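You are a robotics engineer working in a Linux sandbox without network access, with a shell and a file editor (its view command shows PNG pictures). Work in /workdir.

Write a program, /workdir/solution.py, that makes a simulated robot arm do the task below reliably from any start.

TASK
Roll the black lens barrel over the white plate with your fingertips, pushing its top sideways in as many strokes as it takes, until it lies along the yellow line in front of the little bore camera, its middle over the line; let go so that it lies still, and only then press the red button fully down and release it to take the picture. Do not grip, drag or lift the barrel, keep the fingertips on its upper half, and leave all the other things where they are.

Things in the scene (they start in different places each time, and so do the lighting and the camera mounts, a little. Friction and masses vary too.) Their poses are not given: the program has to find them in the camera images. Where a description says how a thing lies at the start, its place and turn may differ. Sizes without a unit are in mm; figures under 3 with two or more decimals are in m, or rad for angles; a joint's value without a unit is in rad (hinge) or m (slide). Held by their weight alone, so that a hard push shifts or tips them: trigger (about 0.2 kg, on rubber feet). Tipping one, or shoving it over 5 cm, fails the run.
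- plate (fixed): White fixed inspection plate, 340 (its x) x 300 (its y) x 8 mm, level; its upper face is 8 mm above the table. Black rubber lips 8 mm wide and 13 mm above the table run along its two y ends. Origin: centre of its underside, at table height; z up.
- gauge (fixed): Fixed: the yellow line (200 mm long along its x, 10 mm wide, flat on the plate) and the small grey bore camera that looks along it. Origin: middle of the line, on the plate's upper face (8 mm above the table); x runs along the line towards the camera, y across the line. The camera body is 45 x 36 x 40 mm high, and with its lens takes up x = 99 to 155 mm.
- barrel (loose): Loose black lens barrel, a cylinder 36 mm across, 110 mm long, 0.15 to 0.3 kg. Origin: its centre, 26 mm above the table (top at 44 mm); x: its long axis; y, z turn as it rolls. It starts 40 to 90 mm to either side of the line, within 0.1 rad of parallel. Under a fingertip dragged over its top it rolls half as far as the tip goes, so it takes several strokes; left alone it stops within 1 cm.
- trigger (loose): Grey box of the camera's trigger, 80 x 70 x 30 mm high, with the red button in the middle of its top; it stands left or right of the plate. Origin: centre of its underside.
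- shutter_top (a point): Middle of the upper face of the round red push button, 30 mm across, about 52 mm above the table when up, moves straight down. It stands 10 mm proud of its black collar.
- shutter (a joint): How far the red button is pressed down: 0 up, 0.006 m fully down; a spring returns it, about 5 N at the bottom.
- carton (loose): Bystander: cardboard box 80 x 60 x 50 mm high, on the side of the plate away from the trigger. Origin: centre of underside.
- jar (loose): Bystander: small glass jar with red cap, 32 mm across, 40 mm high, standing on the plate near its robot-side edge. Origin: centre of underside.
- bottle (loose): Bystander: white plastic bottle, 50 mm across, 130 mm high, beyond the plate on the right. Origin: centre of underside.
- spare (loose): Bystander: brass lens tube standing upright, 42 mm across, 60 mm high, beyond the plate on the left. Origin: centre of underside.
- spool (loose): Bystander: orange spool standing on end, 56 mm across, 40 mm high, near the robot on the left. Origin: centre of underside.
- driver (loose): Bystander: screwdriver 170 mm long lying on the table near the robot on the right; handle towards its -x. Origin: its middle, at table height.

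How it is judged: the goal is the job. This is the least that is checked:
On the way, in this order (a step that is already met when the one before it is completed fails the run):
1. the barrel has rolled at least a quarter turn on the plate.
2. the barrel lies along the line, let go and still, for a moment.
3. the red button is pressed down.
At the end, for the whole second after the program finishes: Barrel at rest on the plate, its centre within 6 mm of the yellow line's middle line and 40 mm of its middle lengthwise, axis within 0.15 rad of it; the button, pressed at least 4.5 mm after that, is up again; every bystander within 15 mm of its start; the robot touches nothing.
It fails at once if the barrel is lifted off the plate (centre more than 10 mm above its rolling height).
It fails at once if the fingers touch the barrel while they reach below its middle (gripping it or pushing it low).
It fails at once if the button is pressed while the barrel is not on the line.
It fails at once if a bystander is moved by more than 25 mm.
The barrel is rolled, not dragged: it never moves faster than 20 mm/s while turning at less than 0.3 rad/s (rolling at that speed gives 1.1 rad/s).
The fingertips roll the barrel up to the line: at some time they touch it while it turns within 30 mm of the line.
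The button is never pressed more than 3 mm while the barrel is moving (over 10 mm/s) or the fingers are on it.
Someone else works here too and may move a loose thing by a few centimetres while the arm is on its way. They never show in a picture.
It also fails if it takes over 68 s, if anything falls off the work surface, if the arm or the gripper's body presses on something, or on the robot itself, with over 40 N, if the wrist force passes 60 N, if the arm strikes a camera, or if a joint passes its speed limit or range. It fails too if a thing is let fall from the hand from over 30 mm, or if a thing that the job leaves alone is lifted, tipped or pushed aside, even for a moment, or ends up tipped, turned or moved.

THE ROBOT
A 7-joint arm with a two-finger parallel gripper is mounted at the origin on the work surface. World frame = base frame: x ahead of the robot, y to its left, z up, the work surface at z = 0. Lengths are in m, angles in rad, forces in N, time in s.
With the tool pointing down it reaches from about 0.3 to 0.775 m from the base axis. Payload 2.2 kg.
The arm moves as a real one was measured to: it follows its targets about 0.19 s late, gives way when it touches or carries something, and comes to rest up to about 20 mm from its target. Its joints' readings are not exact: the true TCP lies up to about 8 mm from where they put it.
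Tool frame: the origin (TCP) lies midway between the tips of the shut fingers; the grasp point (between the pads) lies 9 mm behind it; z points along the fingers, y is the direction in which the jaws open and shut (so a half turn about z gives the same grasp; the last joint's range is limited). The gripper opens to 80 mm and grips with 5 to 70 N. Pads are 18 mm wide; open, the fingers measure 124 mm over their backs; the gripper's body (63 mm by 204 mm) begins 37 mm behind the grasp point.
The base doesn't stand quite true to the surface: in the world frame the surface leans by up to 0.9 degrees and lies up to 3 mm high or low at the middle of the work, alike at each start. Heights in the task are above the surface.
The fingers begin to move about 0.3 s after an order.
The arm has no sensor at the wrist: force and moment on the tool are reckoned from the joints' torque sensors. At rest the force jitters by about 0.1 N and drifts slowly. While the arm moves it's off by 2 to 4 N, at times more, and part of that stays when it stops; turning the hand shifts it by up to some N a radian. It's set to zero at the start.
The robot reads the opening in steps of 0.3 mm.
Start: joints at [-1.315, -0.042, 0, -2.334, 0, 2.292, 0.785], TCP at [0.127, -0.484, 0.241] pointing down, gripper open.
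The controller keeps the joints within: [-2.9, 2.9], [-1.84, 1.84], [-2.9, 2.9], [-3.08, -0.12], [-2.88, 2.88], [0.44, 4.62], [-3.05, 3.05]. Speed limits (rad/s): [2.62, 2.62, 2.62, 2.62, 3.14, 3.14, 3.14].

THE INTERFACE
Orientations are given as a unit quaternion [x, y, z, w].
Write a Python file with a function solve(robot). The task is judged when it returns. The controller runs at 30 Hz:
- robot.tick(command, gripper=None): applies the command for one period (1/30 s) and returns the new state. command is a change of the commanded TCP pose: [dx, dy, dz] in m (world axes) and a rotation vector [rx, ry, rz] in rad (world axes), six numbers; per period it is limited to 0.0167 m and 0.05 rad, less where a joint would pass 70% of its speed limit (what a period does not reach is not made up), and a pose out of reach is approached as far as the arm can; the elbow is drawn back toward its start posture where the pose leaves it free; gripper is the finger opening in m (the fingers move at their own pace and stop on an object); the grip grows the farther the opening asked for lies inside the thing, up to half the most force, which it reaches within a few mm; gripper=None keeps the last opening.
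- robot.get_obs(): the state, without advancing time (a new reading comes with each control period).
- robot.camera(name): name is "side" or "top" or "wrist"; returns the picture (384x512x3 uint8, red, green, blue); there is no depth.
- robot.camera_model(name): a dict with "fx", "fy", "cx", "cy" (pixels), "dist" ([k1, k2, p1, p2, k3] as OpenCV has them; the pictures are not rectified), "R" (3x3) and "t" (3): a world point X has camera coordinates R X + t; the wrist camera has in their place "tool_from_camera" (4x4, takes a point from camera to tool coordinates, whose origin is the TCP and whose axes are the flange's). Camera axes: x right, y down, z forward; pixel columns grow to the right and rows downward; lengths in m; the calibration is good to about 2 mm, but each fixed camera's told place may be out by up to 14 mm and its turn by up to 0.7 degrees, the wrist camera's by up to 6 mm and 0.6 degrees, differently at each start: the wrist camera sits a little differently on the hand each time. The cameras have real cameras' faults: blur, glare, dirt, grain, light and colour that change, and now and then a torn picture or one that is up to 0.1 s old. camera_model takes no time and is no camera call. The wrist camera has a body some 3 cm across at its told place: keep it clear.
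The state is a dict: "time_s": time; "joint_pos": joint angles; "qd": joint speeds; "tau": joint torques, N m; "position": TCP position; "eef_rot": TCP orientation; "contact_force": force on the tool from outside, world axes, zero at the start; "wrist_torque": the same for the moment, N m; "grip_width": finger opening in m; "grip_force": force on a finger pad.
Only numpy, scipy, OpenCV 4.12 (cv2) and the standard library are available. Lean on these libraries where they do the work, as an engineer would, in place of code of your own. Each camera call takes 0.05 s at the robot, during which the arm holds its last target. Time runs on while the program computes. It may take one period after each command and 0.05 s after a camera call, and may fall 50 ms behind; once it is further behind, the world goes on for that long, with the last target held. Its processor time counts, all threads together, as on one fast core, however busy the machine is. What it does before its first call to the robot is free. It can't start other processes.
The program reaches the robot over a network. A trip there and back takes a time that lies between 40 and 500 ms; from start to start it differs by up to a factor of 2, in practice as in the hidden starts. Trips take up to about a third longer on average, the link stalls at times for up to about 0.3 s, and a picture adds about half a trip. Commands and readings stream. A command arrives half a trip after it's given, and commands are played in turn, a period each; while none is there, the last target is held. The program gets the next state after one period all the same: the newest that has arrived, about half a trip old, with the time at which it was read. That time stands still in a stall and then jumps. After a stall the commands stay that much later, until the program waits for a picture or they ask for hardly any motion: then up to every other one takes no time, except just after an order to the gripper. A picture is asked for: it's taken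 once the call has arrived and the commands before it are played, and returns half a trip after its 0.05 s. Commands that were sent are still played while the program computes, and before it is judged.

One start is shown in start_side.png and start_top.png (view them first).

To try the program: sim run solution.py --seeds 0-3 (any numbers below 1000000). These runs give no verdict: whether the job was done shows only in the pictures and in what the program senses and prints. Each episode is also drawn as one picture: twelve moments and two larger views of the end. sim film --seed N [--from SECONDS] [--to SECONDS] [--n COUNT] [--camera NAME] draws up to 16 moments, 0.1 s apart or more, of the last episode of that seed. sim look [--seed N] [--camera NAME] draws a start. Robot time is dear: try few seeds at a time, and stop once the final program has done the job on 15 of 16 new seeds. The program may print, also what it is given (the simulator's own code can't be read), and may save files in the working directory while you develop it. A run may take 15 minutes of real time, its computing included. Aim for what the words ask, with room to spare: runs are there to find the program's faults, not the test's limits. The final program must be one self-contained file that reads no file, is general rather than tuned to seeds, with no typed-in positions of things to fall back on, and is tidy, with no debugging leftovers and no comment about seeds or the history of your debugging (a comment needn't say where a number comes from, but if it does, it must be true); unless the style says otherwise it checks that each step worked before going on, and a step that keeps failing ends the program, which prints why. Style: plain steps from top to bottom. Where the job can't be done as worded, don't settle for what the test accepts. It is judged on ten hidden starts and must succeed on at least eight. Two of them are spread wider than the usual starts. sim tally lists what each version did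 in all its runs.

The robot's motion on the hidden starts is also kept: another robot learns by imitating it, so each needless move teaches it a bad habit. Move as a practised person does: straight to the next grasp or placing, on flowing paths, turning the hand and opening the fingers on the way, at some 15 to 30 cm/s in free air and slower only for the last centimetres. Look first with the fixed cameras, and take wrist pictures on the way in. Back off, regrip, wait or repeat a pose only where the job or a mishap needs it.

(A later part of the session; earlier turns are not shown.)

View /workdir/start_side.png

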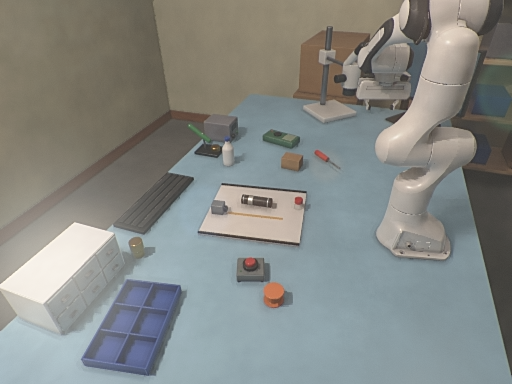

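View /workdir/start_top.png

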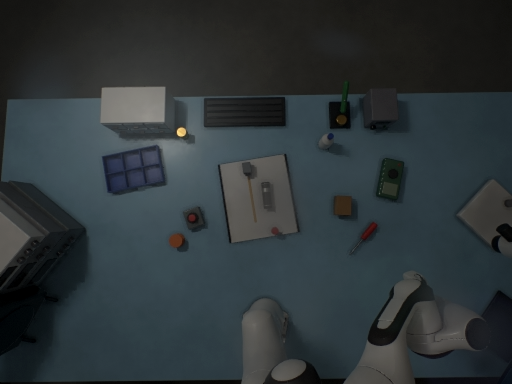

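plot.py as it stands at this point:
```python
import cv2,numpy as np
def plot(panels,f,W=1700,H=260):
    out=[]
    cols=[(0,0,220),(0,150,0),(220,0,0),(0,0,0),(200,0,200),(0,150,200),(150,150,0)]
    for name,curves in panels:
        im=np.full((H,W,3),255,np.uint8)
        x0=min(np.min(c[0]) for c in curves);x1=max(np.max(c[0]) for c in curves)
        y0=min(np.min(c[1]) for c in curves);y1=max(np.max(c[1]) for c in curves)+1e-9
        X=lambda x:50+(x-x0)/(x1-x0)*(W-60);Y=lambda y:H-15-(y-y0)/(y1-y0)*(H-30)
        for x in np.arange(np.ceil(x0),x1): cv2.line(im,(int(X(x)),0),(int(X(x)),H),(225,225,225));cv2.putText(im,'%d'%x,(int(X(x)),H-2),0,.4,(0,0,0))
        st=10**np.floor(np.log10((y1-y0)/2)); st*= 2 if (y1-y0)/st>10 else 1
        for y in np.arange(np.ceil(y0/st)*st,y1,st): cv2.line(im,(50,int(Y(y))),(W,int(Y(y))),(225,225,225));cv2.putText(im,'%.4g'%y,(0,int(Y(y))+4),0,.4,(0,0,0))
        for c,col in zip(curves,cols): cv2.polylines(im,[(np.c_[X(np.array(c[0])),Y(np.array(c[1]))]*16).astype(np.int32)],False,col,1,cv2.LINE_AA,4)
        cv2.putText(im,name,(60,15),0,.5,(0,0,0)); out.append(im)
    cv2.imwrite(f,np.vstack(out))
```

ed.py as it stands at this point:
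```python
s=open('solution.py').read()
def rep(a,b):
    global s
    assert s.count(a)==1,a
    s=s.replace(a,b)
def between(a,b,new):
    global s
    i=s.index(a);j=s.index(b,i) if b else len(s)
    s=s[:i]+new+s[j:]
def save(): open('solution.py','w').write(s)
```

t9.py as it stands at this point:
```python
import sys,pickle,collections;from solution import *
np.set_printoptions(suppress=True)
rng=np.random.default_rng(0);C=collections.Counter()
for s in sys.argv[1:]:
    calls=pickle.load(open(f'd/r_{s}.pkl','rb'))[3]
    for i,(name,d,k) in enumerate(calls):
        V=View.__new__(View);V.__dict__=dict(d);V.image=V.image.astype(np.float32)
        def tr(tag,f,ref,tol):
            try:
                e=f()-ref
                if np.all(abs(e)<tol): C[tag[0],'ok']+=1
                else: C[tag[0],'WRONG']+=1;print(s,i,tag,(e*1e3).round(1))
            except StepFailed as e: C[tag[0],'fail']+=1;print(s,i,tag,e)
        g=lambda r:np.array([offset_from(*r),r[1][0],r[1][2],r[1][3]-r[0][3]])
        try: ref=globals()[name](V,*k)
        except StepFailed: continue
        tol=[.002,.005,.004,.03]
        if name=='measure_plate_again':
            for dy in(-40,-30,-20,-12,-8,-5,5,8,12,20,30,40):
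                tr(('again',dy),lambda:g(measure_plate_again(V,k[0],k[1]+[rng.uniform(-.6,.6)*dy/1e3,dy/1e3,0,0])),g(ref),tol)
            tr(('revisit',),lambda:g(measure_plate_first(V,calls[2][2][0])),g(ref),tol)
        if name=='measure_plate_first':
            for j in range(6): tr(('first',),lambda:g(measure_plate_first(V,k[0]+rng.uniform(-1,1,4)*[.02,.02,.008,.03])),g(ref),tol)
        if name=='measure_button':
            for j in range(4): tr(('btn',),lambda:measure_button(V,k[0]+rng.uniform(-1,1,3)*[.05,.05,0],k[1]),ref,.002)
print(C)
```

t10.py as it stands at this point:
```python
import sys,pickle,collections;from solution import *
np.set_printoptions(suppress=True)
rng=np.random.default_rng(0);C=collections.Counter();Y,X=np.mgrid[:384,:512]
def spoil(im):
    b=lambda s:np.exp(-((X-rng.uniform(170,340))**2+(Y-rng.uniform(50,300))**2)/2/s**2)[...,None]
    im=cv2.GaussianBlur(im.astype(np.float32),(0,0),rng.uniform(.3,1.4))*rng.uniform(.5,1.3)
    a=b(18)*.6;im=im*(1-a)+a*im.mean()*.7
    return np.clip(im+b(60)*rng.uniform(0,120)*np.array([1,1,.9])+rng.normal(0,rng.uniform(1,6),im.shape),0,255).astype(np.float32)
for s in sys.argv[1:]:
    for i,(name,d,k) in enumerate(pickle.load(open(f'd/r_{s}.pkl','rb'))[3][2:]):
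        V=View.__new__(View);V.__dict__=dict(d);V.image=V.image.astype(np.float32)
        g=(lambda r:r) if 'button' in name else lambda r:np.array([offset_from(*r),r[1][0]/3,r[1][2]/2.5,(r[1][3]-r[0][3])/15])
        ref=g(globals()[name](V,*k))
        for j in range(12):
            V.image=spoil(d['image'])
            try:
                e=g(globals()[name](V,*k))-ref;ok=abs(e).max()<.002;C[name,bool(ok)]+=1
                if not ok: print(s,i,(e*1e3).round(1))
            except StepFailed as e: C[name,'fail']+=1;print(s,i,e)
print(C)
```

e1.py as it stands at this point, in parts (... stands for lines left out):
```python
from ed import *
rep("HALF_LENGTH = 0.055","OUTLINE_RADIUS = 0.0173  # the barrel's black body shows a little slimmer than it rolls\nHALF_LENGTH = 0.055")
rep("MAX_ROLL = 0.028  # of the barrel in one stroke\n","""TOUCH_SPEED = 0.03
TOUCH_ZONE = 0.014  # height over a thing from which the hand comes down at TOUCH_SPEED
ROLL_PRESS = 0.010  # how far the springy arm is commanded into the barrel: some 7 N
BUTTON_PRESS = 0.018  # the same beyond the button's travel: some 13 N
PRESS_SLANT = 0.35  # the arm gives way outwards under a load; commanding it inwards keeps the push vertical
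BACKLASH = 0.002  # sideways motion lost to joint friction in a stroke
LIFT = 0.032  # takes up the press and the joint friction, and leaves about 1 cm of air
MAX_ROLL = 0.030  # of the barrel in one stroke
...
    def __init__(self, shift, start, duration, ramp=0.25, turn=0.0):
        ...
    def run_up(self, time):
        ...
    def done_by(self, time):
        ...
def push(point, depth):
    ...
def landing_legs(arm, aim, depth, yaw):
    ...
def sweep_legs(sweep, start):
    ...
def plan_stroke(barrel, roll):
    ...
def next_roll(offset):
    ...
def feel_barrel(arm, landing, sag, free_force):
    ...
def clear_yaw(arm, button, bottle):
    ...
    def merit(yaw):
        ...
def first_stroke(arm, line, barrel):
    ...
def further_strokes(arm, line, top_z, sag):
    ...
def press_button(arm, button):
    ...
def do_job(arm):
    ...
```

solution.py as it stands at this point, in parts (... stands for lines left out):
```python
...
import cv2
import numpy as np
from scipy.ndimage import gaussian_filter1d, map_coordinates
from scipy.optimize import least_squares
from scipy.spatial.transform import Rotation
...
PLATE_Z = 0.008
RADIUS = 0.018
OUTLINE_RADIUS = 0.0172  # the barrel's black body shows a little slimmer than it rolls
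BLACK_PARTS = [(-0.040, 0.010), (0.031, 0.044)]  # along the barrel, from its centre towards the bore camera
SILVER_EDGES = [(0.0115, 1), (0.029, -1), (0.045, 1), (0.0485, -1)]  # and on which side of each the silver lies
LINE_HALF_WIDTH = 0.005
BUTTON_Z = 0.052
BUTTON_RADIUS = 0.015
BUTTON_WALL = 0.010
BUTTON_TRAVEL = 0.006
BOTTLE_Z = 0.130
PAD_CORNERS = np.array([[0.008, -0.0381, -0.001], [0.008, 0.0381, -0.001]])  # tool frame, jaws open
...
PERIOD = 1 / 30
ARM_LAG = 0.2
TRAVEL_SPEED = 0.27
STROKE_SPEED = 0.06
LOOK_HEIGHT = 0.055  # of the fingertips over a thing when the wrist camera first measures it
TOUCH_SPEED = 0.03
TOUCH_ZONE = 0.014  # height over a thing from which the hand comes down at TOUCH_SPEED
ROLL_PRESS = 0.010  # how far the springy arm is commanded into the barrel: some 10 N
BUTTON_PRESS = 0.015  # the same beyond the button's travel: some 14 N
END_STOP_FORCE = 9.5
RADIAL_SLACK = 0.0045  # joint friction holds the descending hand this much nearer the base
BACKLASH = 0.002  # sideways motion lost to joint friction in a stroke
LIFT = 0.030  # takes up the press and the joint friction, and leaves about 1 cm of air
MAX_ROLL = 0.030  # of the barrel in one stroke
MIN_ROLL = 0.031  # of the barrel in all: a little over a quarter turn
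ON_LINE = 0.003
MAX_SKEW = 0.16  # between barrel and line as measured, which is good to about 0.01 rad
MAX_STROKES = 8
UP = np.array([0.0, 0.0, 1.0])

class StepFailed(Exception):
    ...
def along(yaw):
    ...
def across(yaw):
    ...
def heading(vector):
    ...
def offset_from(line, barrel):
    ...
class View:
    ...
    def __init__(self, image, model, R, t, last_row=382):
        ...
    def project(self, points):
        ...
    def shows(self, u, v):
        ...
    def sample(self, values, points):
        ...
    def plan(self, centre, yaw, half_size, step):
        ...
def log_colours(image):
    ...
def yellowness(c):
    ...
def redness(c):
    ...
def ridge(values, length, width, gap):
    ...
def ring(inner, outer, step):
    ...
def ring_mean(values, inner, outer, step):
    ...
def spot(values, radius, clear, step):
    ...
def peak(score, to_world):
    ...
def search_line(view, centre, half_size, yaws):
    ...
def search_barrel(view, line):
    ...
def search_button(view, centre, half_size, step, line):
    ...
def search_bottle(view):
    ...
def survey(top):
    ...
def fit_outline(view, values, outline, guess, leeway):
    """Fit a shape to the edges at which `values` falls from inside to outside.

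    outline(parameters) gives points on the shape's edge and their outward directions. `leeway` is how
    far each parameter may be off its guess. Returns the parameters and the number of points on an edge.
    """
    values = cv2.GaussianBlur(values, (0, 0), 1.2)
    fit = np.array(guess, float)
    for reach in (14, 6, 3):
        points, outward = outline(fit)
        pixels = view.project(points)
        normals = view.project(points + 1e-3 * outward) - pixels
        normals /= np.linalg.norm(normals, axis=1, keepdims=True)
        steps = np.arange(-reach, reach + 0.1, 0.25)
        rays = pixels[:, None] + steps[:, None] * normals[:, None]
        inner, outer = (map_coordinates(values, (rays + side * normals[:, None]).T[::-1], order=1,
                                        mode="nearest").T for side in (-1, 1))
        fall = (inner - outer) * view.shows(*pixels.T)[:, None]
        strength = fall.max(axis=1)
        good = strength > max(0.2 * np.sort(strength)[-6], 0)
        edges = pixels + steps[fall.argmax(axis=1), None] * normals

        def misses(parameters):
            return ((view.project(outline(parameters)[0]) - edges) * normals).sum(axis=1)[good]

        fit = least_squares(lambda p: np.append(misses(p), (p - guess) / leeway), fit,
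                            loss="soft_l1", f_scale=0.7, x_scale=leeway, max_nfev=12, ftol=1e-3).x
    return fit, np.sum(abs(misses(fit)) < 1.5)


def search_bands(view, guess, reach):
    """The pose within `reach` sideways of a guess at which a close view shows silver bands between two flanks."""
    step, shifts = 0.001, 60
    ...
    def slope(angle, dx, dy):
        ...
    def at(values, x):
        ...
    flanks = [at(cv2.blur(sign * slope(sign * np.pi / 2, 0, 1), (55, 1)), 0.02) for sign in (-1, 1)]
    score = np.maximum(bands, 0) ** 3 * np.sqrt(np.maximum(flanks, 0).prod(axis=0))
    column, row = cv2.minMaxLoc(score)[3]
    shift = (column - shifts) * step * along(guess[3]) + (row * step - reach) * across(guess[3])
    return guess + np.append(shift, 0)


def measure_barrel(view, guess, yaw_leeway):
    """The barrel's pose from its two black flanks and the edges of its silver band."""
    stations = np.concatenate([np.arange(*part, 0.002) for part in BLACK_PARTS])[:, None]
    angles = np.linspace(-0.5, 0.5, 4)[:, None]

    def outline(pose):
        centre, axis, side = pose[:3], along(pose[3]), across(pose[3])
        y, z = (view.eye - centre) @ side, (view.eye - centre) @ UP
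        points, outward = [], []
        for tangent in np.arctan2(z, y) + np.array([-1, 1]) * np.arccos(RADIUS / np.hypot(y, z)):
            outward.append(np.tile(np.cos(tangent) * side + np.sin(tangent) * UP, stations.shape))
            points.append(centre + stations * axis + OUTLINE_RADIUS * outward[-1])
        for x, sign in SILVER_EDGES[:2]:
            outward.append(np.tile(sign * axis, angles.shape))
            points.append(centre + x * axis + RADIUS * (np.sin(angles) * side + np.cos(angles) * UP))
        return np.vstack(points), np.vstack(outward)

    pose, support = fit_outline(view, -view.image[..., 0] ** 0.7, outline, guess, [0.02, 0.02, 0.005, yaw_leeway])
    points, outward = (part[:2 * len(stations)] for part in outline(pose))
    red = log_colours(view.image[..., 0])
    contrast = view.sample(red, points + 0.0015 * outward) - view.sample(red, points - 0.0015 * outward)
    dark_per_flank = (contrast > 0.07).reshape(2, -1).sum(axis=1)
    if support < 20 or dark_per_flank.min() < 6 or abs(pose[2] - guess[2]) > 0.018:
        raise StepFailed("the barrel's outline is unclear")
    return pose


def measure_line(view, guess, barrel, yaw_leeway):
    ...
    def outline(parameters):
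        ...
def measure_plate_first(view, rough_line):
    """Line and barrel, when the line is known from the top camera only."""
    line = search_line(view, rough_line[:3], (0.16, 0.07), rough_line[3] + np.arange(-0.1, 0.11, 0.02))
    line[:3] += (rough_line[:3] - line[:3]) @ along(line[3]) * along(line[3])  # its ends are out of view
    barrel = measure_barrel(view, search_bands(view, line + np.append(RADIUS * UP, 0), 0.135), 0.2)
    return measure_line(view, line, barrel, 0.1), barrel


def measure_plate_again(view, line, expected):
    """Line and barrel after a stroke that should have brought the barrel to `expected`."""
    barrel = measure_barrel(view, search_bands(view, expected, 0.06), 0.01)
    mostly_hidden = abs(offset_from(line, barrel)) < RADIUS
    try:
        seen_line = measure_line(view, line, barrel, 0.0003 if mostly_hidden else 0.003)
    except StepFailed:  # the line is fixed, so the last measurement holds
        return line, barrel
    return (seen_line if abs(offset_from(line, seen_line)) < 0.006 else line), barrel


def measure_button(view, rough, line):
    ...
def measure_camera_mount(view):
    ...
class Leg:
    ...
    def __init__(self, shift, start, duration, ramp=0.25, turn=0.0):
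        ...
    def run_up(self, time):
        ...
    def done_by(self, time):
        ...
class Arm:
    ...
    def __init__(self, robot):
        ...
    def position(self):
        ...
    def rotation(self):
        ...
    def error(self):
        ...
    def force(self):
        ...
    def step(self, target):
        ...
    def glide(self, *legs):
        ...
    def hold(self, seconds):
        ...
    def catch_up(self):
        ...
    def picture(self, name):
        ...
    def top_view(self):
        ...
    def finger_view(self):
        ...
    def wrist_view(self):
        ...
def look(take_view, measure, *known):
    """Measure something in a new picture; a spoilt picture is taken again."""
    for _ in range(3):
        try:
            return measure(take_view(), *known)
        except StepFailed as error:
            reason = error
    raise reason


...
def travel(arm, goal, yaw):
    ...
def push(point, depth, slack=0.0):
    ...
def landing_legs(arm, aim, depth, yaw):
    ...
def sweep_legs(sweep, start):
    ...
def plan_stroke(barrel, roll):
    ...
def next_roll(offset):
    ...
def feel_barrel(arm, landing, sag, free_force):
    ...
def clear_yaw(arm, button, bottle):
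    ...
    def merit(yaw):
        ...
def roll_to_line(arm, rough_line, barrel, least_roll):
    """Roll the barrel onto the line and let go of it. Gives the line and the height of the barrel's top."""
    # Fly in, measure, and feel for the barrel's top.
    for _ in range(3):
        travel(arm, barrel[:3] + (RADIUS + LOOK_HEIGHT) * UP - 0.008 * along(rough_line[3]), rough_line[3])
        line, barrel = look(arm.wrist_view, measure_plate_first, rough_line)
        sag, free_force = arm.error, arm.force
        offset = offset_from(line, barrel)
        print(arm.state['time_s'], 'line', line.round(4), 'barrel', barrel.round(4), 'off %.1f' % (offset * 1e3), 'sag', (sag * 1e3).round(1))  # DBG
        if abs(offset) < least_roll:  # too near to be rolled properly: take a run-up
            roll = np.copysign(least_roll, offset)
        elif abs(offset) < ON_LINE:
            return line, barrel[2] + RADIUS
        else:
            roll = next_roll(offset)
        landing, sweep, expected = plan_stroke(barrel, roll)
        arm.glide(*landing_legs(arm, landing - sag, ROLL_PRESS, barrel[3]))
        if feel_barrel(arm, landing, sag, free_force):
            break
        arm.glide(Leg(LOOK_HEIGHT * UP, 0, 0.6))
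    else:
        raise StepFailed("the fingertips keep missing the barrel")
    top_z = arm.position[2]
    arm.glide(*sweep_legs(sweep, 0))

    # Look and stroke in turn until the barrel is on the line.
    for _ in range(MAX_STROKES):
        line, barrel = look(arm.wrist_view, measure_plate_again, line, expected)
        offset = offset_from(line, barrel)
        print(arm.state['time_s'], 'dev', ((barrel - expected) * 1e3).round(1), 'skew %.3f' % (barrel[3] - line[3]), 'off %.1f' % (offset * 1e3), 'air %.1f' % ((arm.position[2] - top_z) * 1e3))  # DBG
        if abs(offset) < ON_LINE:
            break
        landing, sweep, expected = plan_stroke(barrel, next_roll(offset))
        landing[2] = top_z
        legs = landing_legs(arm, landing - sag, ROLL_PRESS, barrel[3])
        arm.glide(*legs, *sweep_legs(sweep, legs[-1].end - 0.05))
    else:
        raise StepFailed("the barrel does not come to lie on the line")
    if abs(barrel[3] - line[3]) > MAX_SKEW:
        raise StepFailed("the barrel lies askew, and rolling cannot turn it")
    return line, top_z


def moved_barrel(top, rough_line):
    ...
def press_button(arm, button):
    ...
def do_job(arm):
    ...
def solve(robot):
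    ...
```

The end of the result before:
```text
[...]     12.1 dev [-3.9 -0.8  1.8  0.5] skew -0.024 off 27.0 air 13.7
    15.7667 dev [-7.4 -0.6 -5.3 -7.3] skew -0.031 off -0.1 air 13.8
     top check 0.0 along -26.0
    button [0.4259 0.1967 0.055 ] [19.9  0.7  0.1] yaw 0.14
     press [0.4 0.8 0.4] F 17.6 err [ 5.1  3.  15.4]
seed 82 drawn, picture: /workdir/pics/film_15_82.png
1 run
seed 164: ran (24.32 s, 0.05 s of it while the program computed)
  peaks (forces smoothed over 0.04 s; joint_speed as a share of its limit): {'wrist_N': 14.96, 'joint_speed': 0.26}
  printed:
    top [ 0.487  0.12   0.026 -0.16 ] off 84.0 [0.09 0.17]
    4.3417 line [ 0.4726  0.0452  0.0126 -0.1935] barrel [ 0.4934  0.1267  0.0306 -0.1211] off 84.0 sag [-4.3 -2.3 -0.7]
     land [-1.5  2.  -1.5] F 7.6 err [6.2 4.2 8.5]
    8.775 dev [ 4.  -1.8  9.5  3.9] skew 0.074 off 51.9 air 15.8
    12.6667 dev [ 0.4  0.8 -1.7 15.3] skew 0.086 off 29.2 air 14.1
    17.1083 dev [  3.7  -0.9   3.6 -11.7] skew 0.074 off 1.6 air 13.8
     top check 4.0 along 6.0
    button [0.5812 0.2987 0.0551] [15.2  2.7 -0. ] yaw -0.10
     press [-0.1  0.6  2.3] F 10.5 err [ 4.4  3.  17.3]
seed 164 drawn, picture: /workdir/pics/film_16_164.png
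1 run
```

```bash
cd /workdir; python3 rep.py 39 164 82
```

View /workdir/m.png

View /workdir/m2.png

```text
  n 71  n 127  39 measure_plate_first [ 478.   152.5    9.1 -113.5  489.6   81.8   27.1  -96. ] 0.14
  n 45  n 98  39 measure_plate_again [ 478.1  153.2   11.9 -117.4  492.3  107.5   29.9  -98.9] 0.08
  n 42  n 66  39 measure_plate_again [ 478.1  153.4   10.9 -123.2  492.1  129.2   28.9  -95.9] 0.09
  n 42  n 35  39 measure_plate_again [ 478.1  153.3   14.1 -123.2  492.9  150.6   32.1  -92. ] 0.08
  n 41  39 measure_button [ 448.  -277.6   54.8] 0.04
  n 70  n 131  164 measure_plate_first [ 472.6   45.2   12.6 -193.5  493.4  126.7   30.6 -121.1] 0.12
  n 31  n 93  164 measure_plate_again [ 473.2   48.2   22.1 -191.1  494.    97.1   40.1 -117.1] 0.10
  n 27  n 89  164 measure_plate_again [ 472.8   45.9   20.4 -187.6  491.3   72.1   38.4 -101.8] 0.08
  n 19164 measure_plate_again FAILED the barrel's outline is unclear
  n 25  n 17  164 measure_plate_again [ 472.5   44.3   24.  -187.6  492.1   42.2   42.  -113.5] 0.09
  n 45  164 measure_button [581.2 298.7  55.1] 0.03
  n 66  n 132  82 measure_plate_first [540.5 -52.8   7.2 158.1 528.8  31.3  25.2 150.6] 0.10
  n 39  n 98  82 measure_plate_again [539.9 -49.    9.8 163.8 532.    5.   27.8 143.1] 0.09
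  n 38  n 102  82 measure_plate_again [539.9 -48.8  11.6 167.3 532.  -22.7  29.6 143.7] 0.07
  n 36  n 42  82 measure_plate_again [539.7 -48.    6.3 167.3 528.4 -50.1  24.3 136.3] 0.07
  n 29  82 measure_button [425.9 196.7  55. ] 0.02
```

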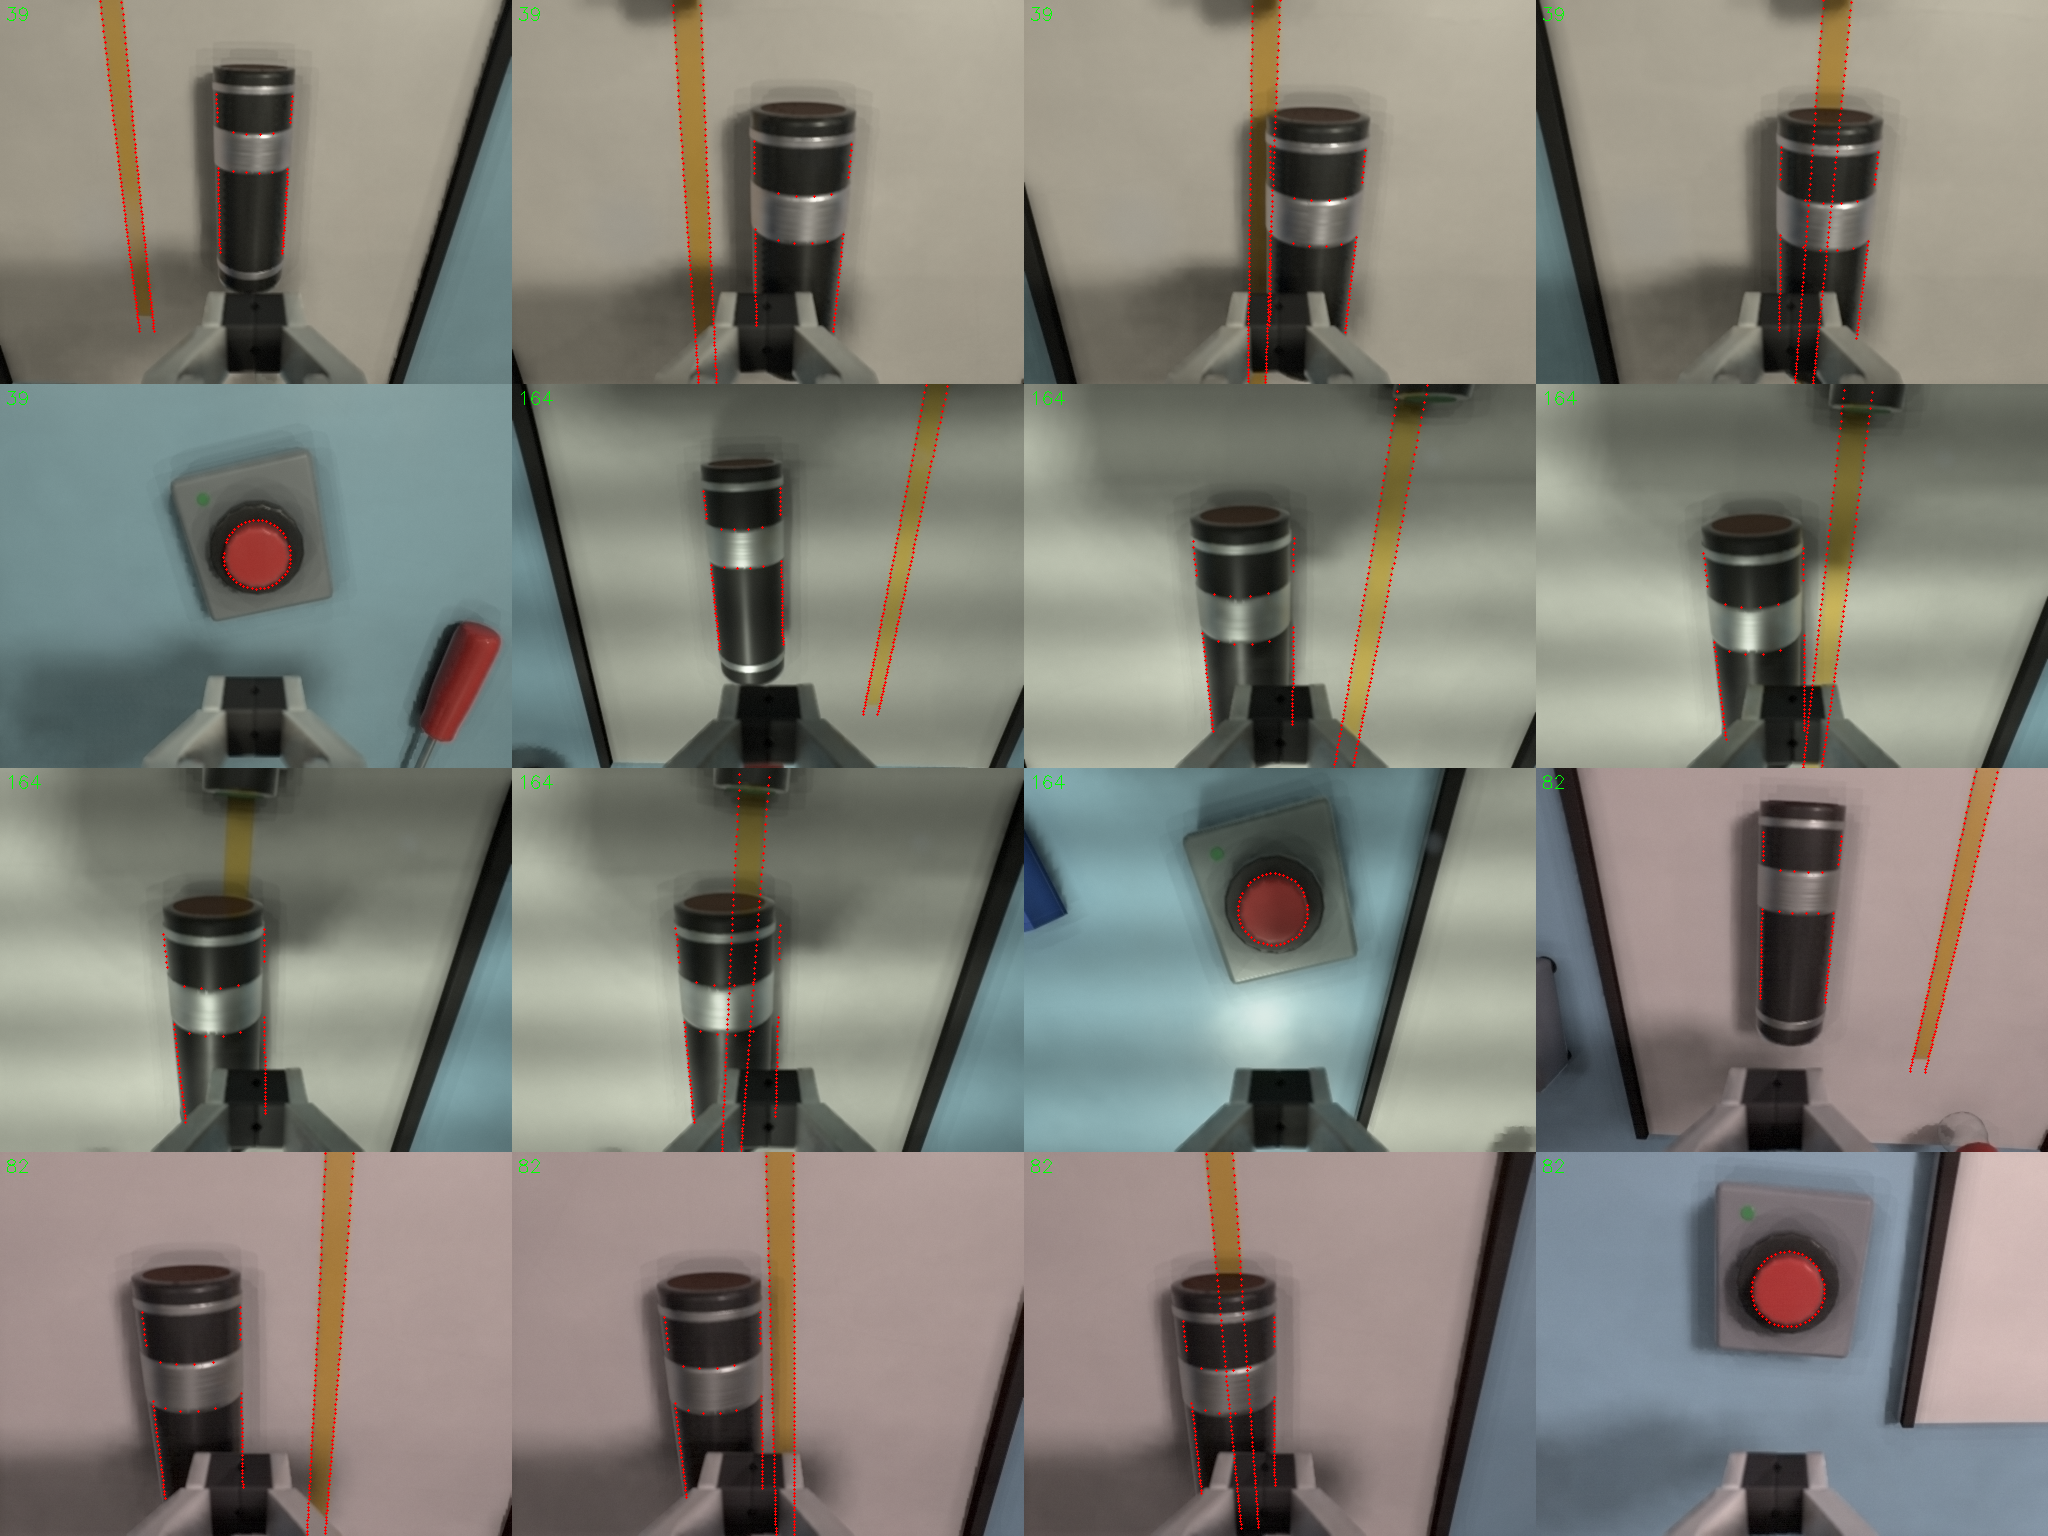

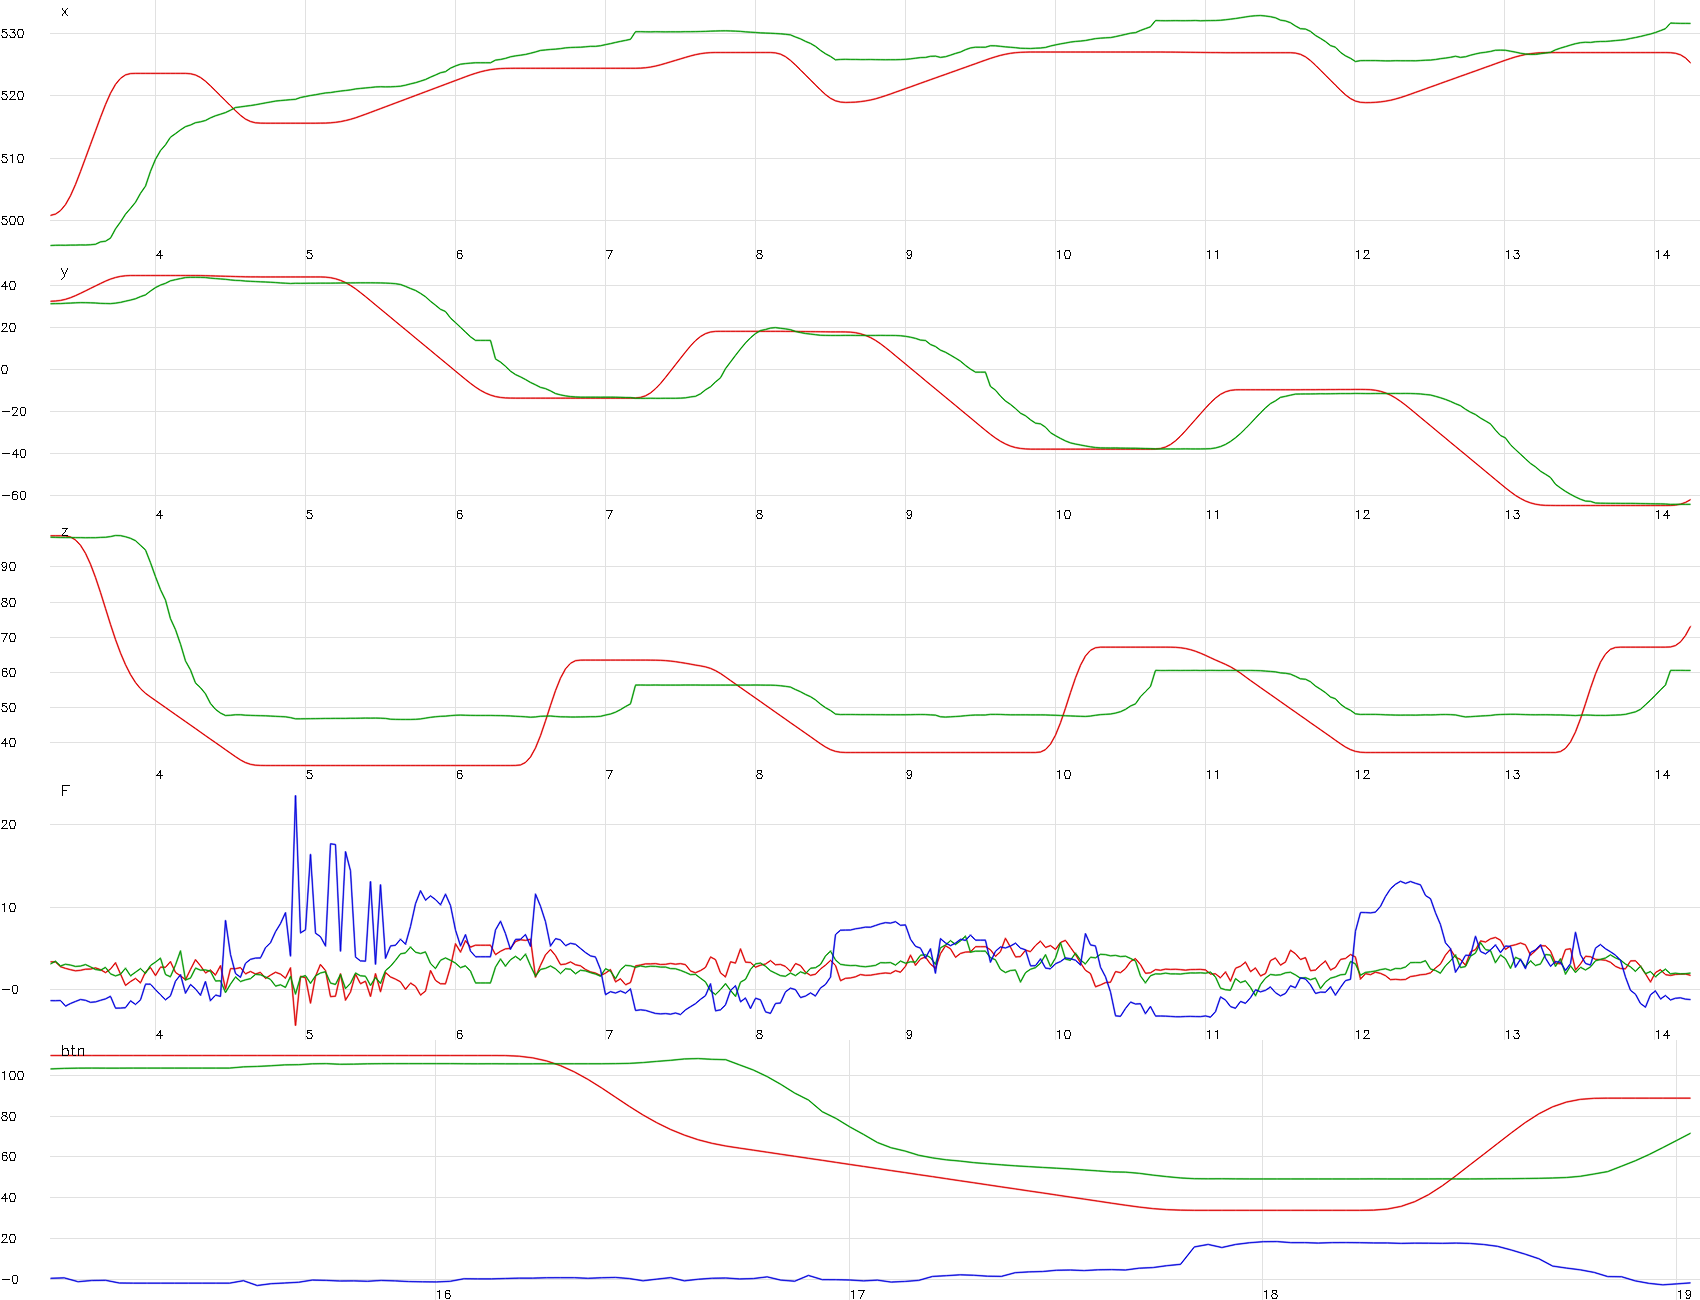

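```bash
cd /workdir; cat > t12.py <<'E'
import pickle,sys,numpy as np;from plot import plot
ps=[]
for s in sys.argv[1:]:
    o,log,pics,calls=pickle.load(open(f'd/r_{s}.pkl','rb'));L=log[pics[2][3]+25:pics[-3][3]]
    P=np.array([l[1]['position'] for l in L])*1e3;z=P[:,2];F=np.array([l[1]['contact_force'] for l in L]);t=np.array([l[1]['time_s'] for l in L])
    ps.append((s,[(t,np.minimum(z-z.min(),4)*5),(t,(P[:,1]-P[:,1].min())/5),(t,F[:,2])]))
plot(ps,'m.png',W=1700,H=190)
E
python3 t12.py 0 9 61 8 11 30 39 164 82
```

View /workdir/m.png

```bash
cd /workdir; p=$(sim film --seed 82 --from 4.9 --to 6.0 --n 12 --camera wrist | grep -o '/workdir.*png'); cp $p m3.png
```

View /workdir/m3.png

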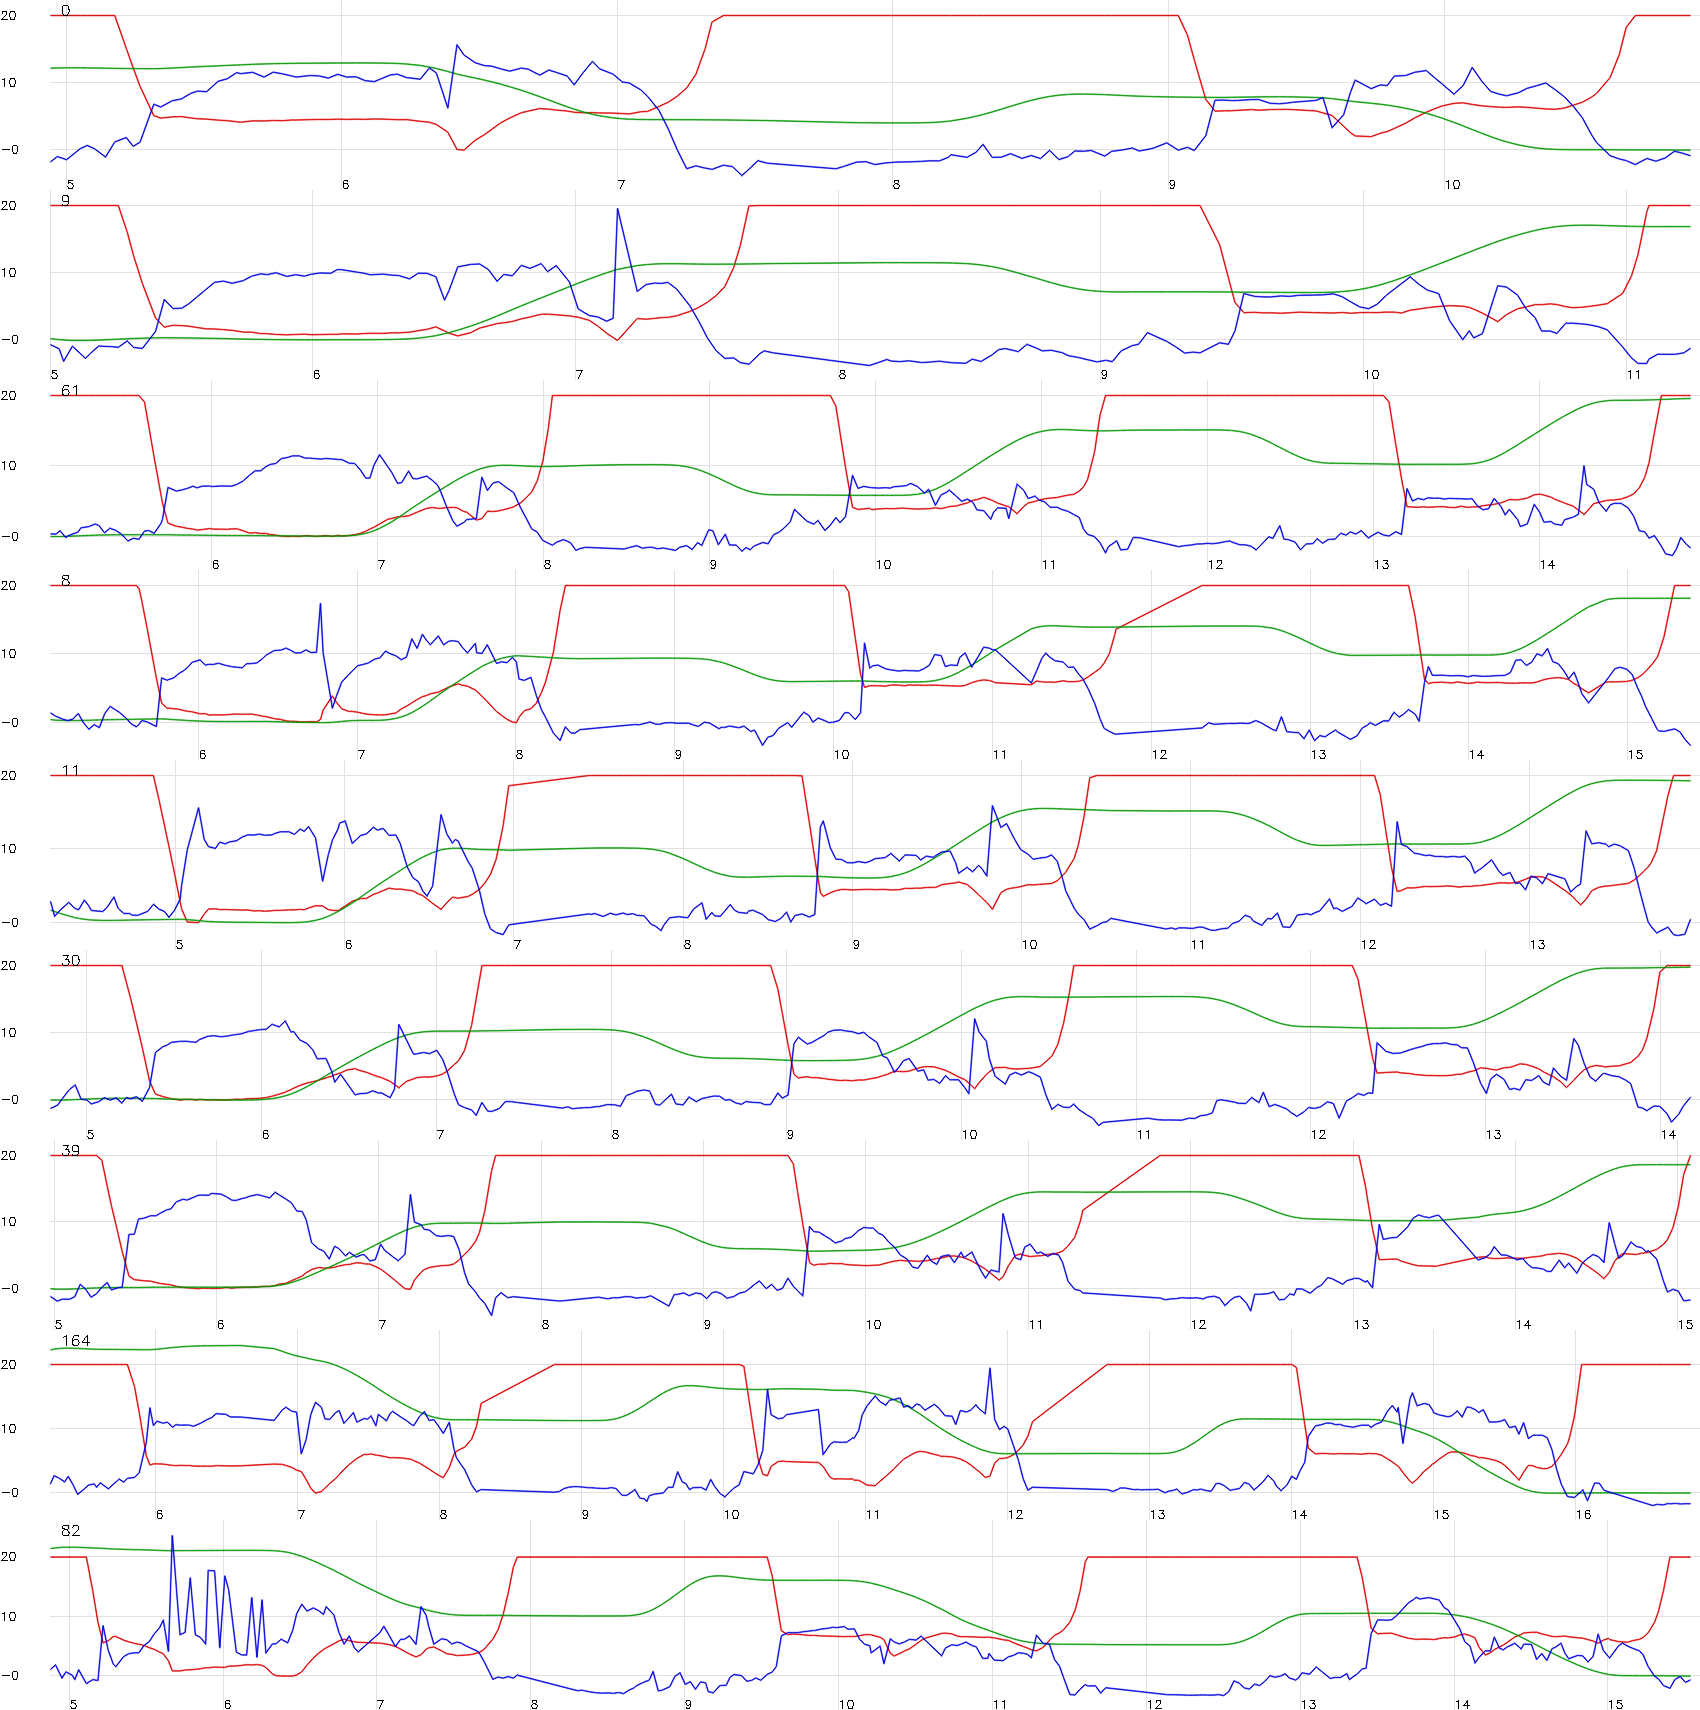

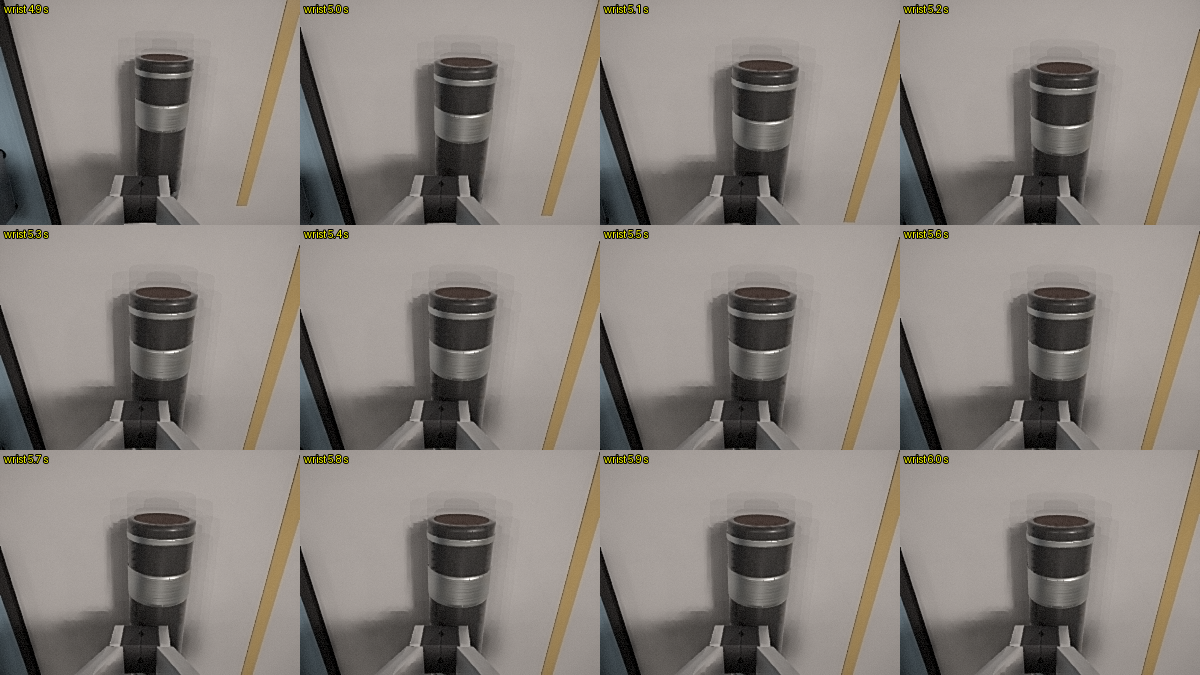

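```bash
cd /workdir; cat > e9.py <<'E'
from ed import *
rep("def measure_barrel(view, guess, yaw_leeway):","def measure_barrel(view, guess, height_leeway, yaw_leeway):")
rep("    red = log_colours(view.image[..., 0])\n","")
rep("    pose, support = fit_outline(view, -view.image[..., 0] ** 0.7, outline, guess, [0.02, 0.02, 0.005, yaw_leeway])","    red = log_colours(view.image[..., 0])\n    pose, support = fit_outline(view, -red, outline, guess, [0.02, 0.02, height_leeway, yaw_leeway])")
rep("0.135), 0.2)","0.135), 0.005, 0.2)");rep("0.06), 0.01)","0.06), 0.0004, 0.004)")
rep("support < 20 or","support < 15 or")
rep("MAX_ROLL = 0.030","MAX_ROLL = 0.028")
rep("""        fit = least_squares(lambda p: np.append(misses(p), (p - guess) / leeway), fit,
                            loss="soft_l1", f_scale=0.7, x_scale=leeway, max_nfev=12, ftol=1e-3).x
""","""        def residuals(parameters):
            miss = misses(parameters)
            return np.append(miss / (1 + miss ** 2) ** 0.25, (parameters - guess) / leeway)  # strays count less

        fit = least_squares(residuals, fit, x_scale=leeway, max_nfev=15, ftol=1e-3).x
""")
rep("""    for _ in range(3):
        travel(""","""    for attempt in range(3):
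        travel(""")
rep("        sag, free_force = arm.error, arm.force\n","        if attempt == 0:\n            sag, free_force = arm.error, arm.force  # as they are after coming down\n")
rep("""    for _ in range(MAX_STROKES):
""","""    creep = 0.0
    for _ in range(MAX_STROKES):
        expected[2] = top_z - RADIUS
""")
rep("""        landing, sweep, expected = plan_stroke(barrel, next_roll(offset))
""","""        creep += (barrel - expected)[:3] @ along(barrel[3])
        landing, sweep, expected = plan_stroke(barrel, next_roll(offset))
        sweep -= np.clip(creep, -0.005, 0.005) * along(barrel[3])  # steer against the arm's lengthwise drift
""")
save()
E
python3 e9.py; cat > t13.py <<'E'
import sys,pickle,solution as S;from solution import *
np.set_printoptions(suppress=True)
of=S.fit_outline;N=[]
def fo(*a): r=of(*a);N.append(int(r[1]));return r
S.fit_outline=fo
for s in sys.argv[1:]:
    o,log,pics,calls=pickle.load(open(f'd/r_{s}.pkl','rb'))
    tz=np.percentile([l[1]['position'][2] for l in log[:pics[3][3]]],8)
    for name,d,k in calls:
        if 'plate' not in name: continue
        V=View.__new__(View);V.__dict__=dict(d);V.image=V.image.astype(np.float32)
        if 'again' in name:k[1][2]=tz-RADIUS;k[1][3]=b[3];k=(l,k[1])
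        try: l,b=globals()[name](V,*k);print(s,name[-5:],N[-2:],'dz %.1f off %.1f skew %.3f x %.1f'%((b[2]+RADIUS-tz)*1e3,offset_from(l,b)*1e3,b[3]-l[3],(b-l)[:3]@along(l[3])*1e3))
        except StepFailed as e: print(s,e)
E
python3 t13.py 61 8 11 30 39 82 164;python3 t9.py 8 82 164; python3 t10.py 8 82 164
```

```text
61 first [63, 132] dz -0.4 off -71.3 skew 0.001 x -3.1
61 again [39, 106] dz 1.0 off -46.9 skew 0.004 x -3.3
61 again [41, 93] dz 0.9 off -24.1 skew 0.008 x -5.1
61 again [38, 44] dz 1.0 off -0.8 skew 0.009 x -7.6
8 first [71, 132] dz -0.2 off -63.0 skew -0.047 x -13.4
8 again [39, 103] dz 0.4 off -41.3 skew -0.045 x -11.9
8 again [42, 70] dz 0.3 off -21.8 skew -0.040 x -8.0
8 again [41, 38] dz 0.5 off -0.7 skew -0.039 x -4.9
11 first [70, 138] dz -1.4 off -72.5 skew -0.005 x 36.0
11 again [41, 81] dz 0.1 off -47.2 skew -0.005 x 37.3
11 again [43, 51] dz 0.1 off -23.7 skew -0.003 x 38.1
11 again [41, 17] dz 0.4 off -1.0 skew -0.003 x 38.2
30 first [70, 132] dz -1.2 off -72.3 skew 0.007 x 8.8
30 again [40, 108] dz -0.2 off -46.7 skew 0.011 x 6.3
30 again [41, 72] dz -0.0 off -23.2 skew 0.018 x 4.3
30 again [43, 42] dz 0.0 off -0.2 skew 0.019 x 1.7
39 first [59, 129] dz -3.5 off -69.7 skew 0.018 x 19.1
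39 again [43, 98] dz 0.3 off -44.0 skew 0.020 x 19.2
39 again [34, 66] dz -0.1 off -22.1 skew 0.025 x 16.6
39 again [24, 37] dz 0.2 off -0.9 skew 0.028 x 13.6
82 first [63, 135] dz -7.8 off 86.3 skew -0.013 x 1.0
82 again [34, 98] dz -0.7 off 54.3 skew -0.019 x 1.4
82 again [28, 102] dz -0.5 off 26.9 skew -0.023 x -4.0
82 again [25, 41] dz -0.7 off 0.0 skew -0.026 x -9.4
164 first [70, 131] dz 0.1 off 84.7 skew 0.072 x 4.1
164 again [41, 102] dz 0.1 off 58.1 skew 0.067 x 5.0
164 again [36, 99] dz -0.0 off 33.2 skew 0.062 x 7.9
164 again [38, 33] dz 0.0 off 4.1 skew 0.062 x 11.8
164 again [41, 35] dz -0.0 off 4.1 skew 0.061 x 12.6
82 5 ('revisit',) [ -0.   -3.   -5.3 -10.7]
164 3 ('revisit',) [-5.4  4.7  9.3  4.9]
164 4 ('revisit',) [ 0.8 -2.6 -4.5 35.5]
164 5 ('revisit',) [  2.6  -5.   -9.4 -29.5]
164 6 ('revisit',) [  3.4  -4.7  -9.4 -41. ]
Counter({('again', 'ok'): 120, ('first', 'ok'): 18, ('btn', 'ok'): 12, ('revisit', 'ok'): 5, ('revisit', 'WRONG'): 5})
Counter({('measure_plate_again', True): 120, ('measure_plate_first', True): 36, ('measure_button', True): 36})
```

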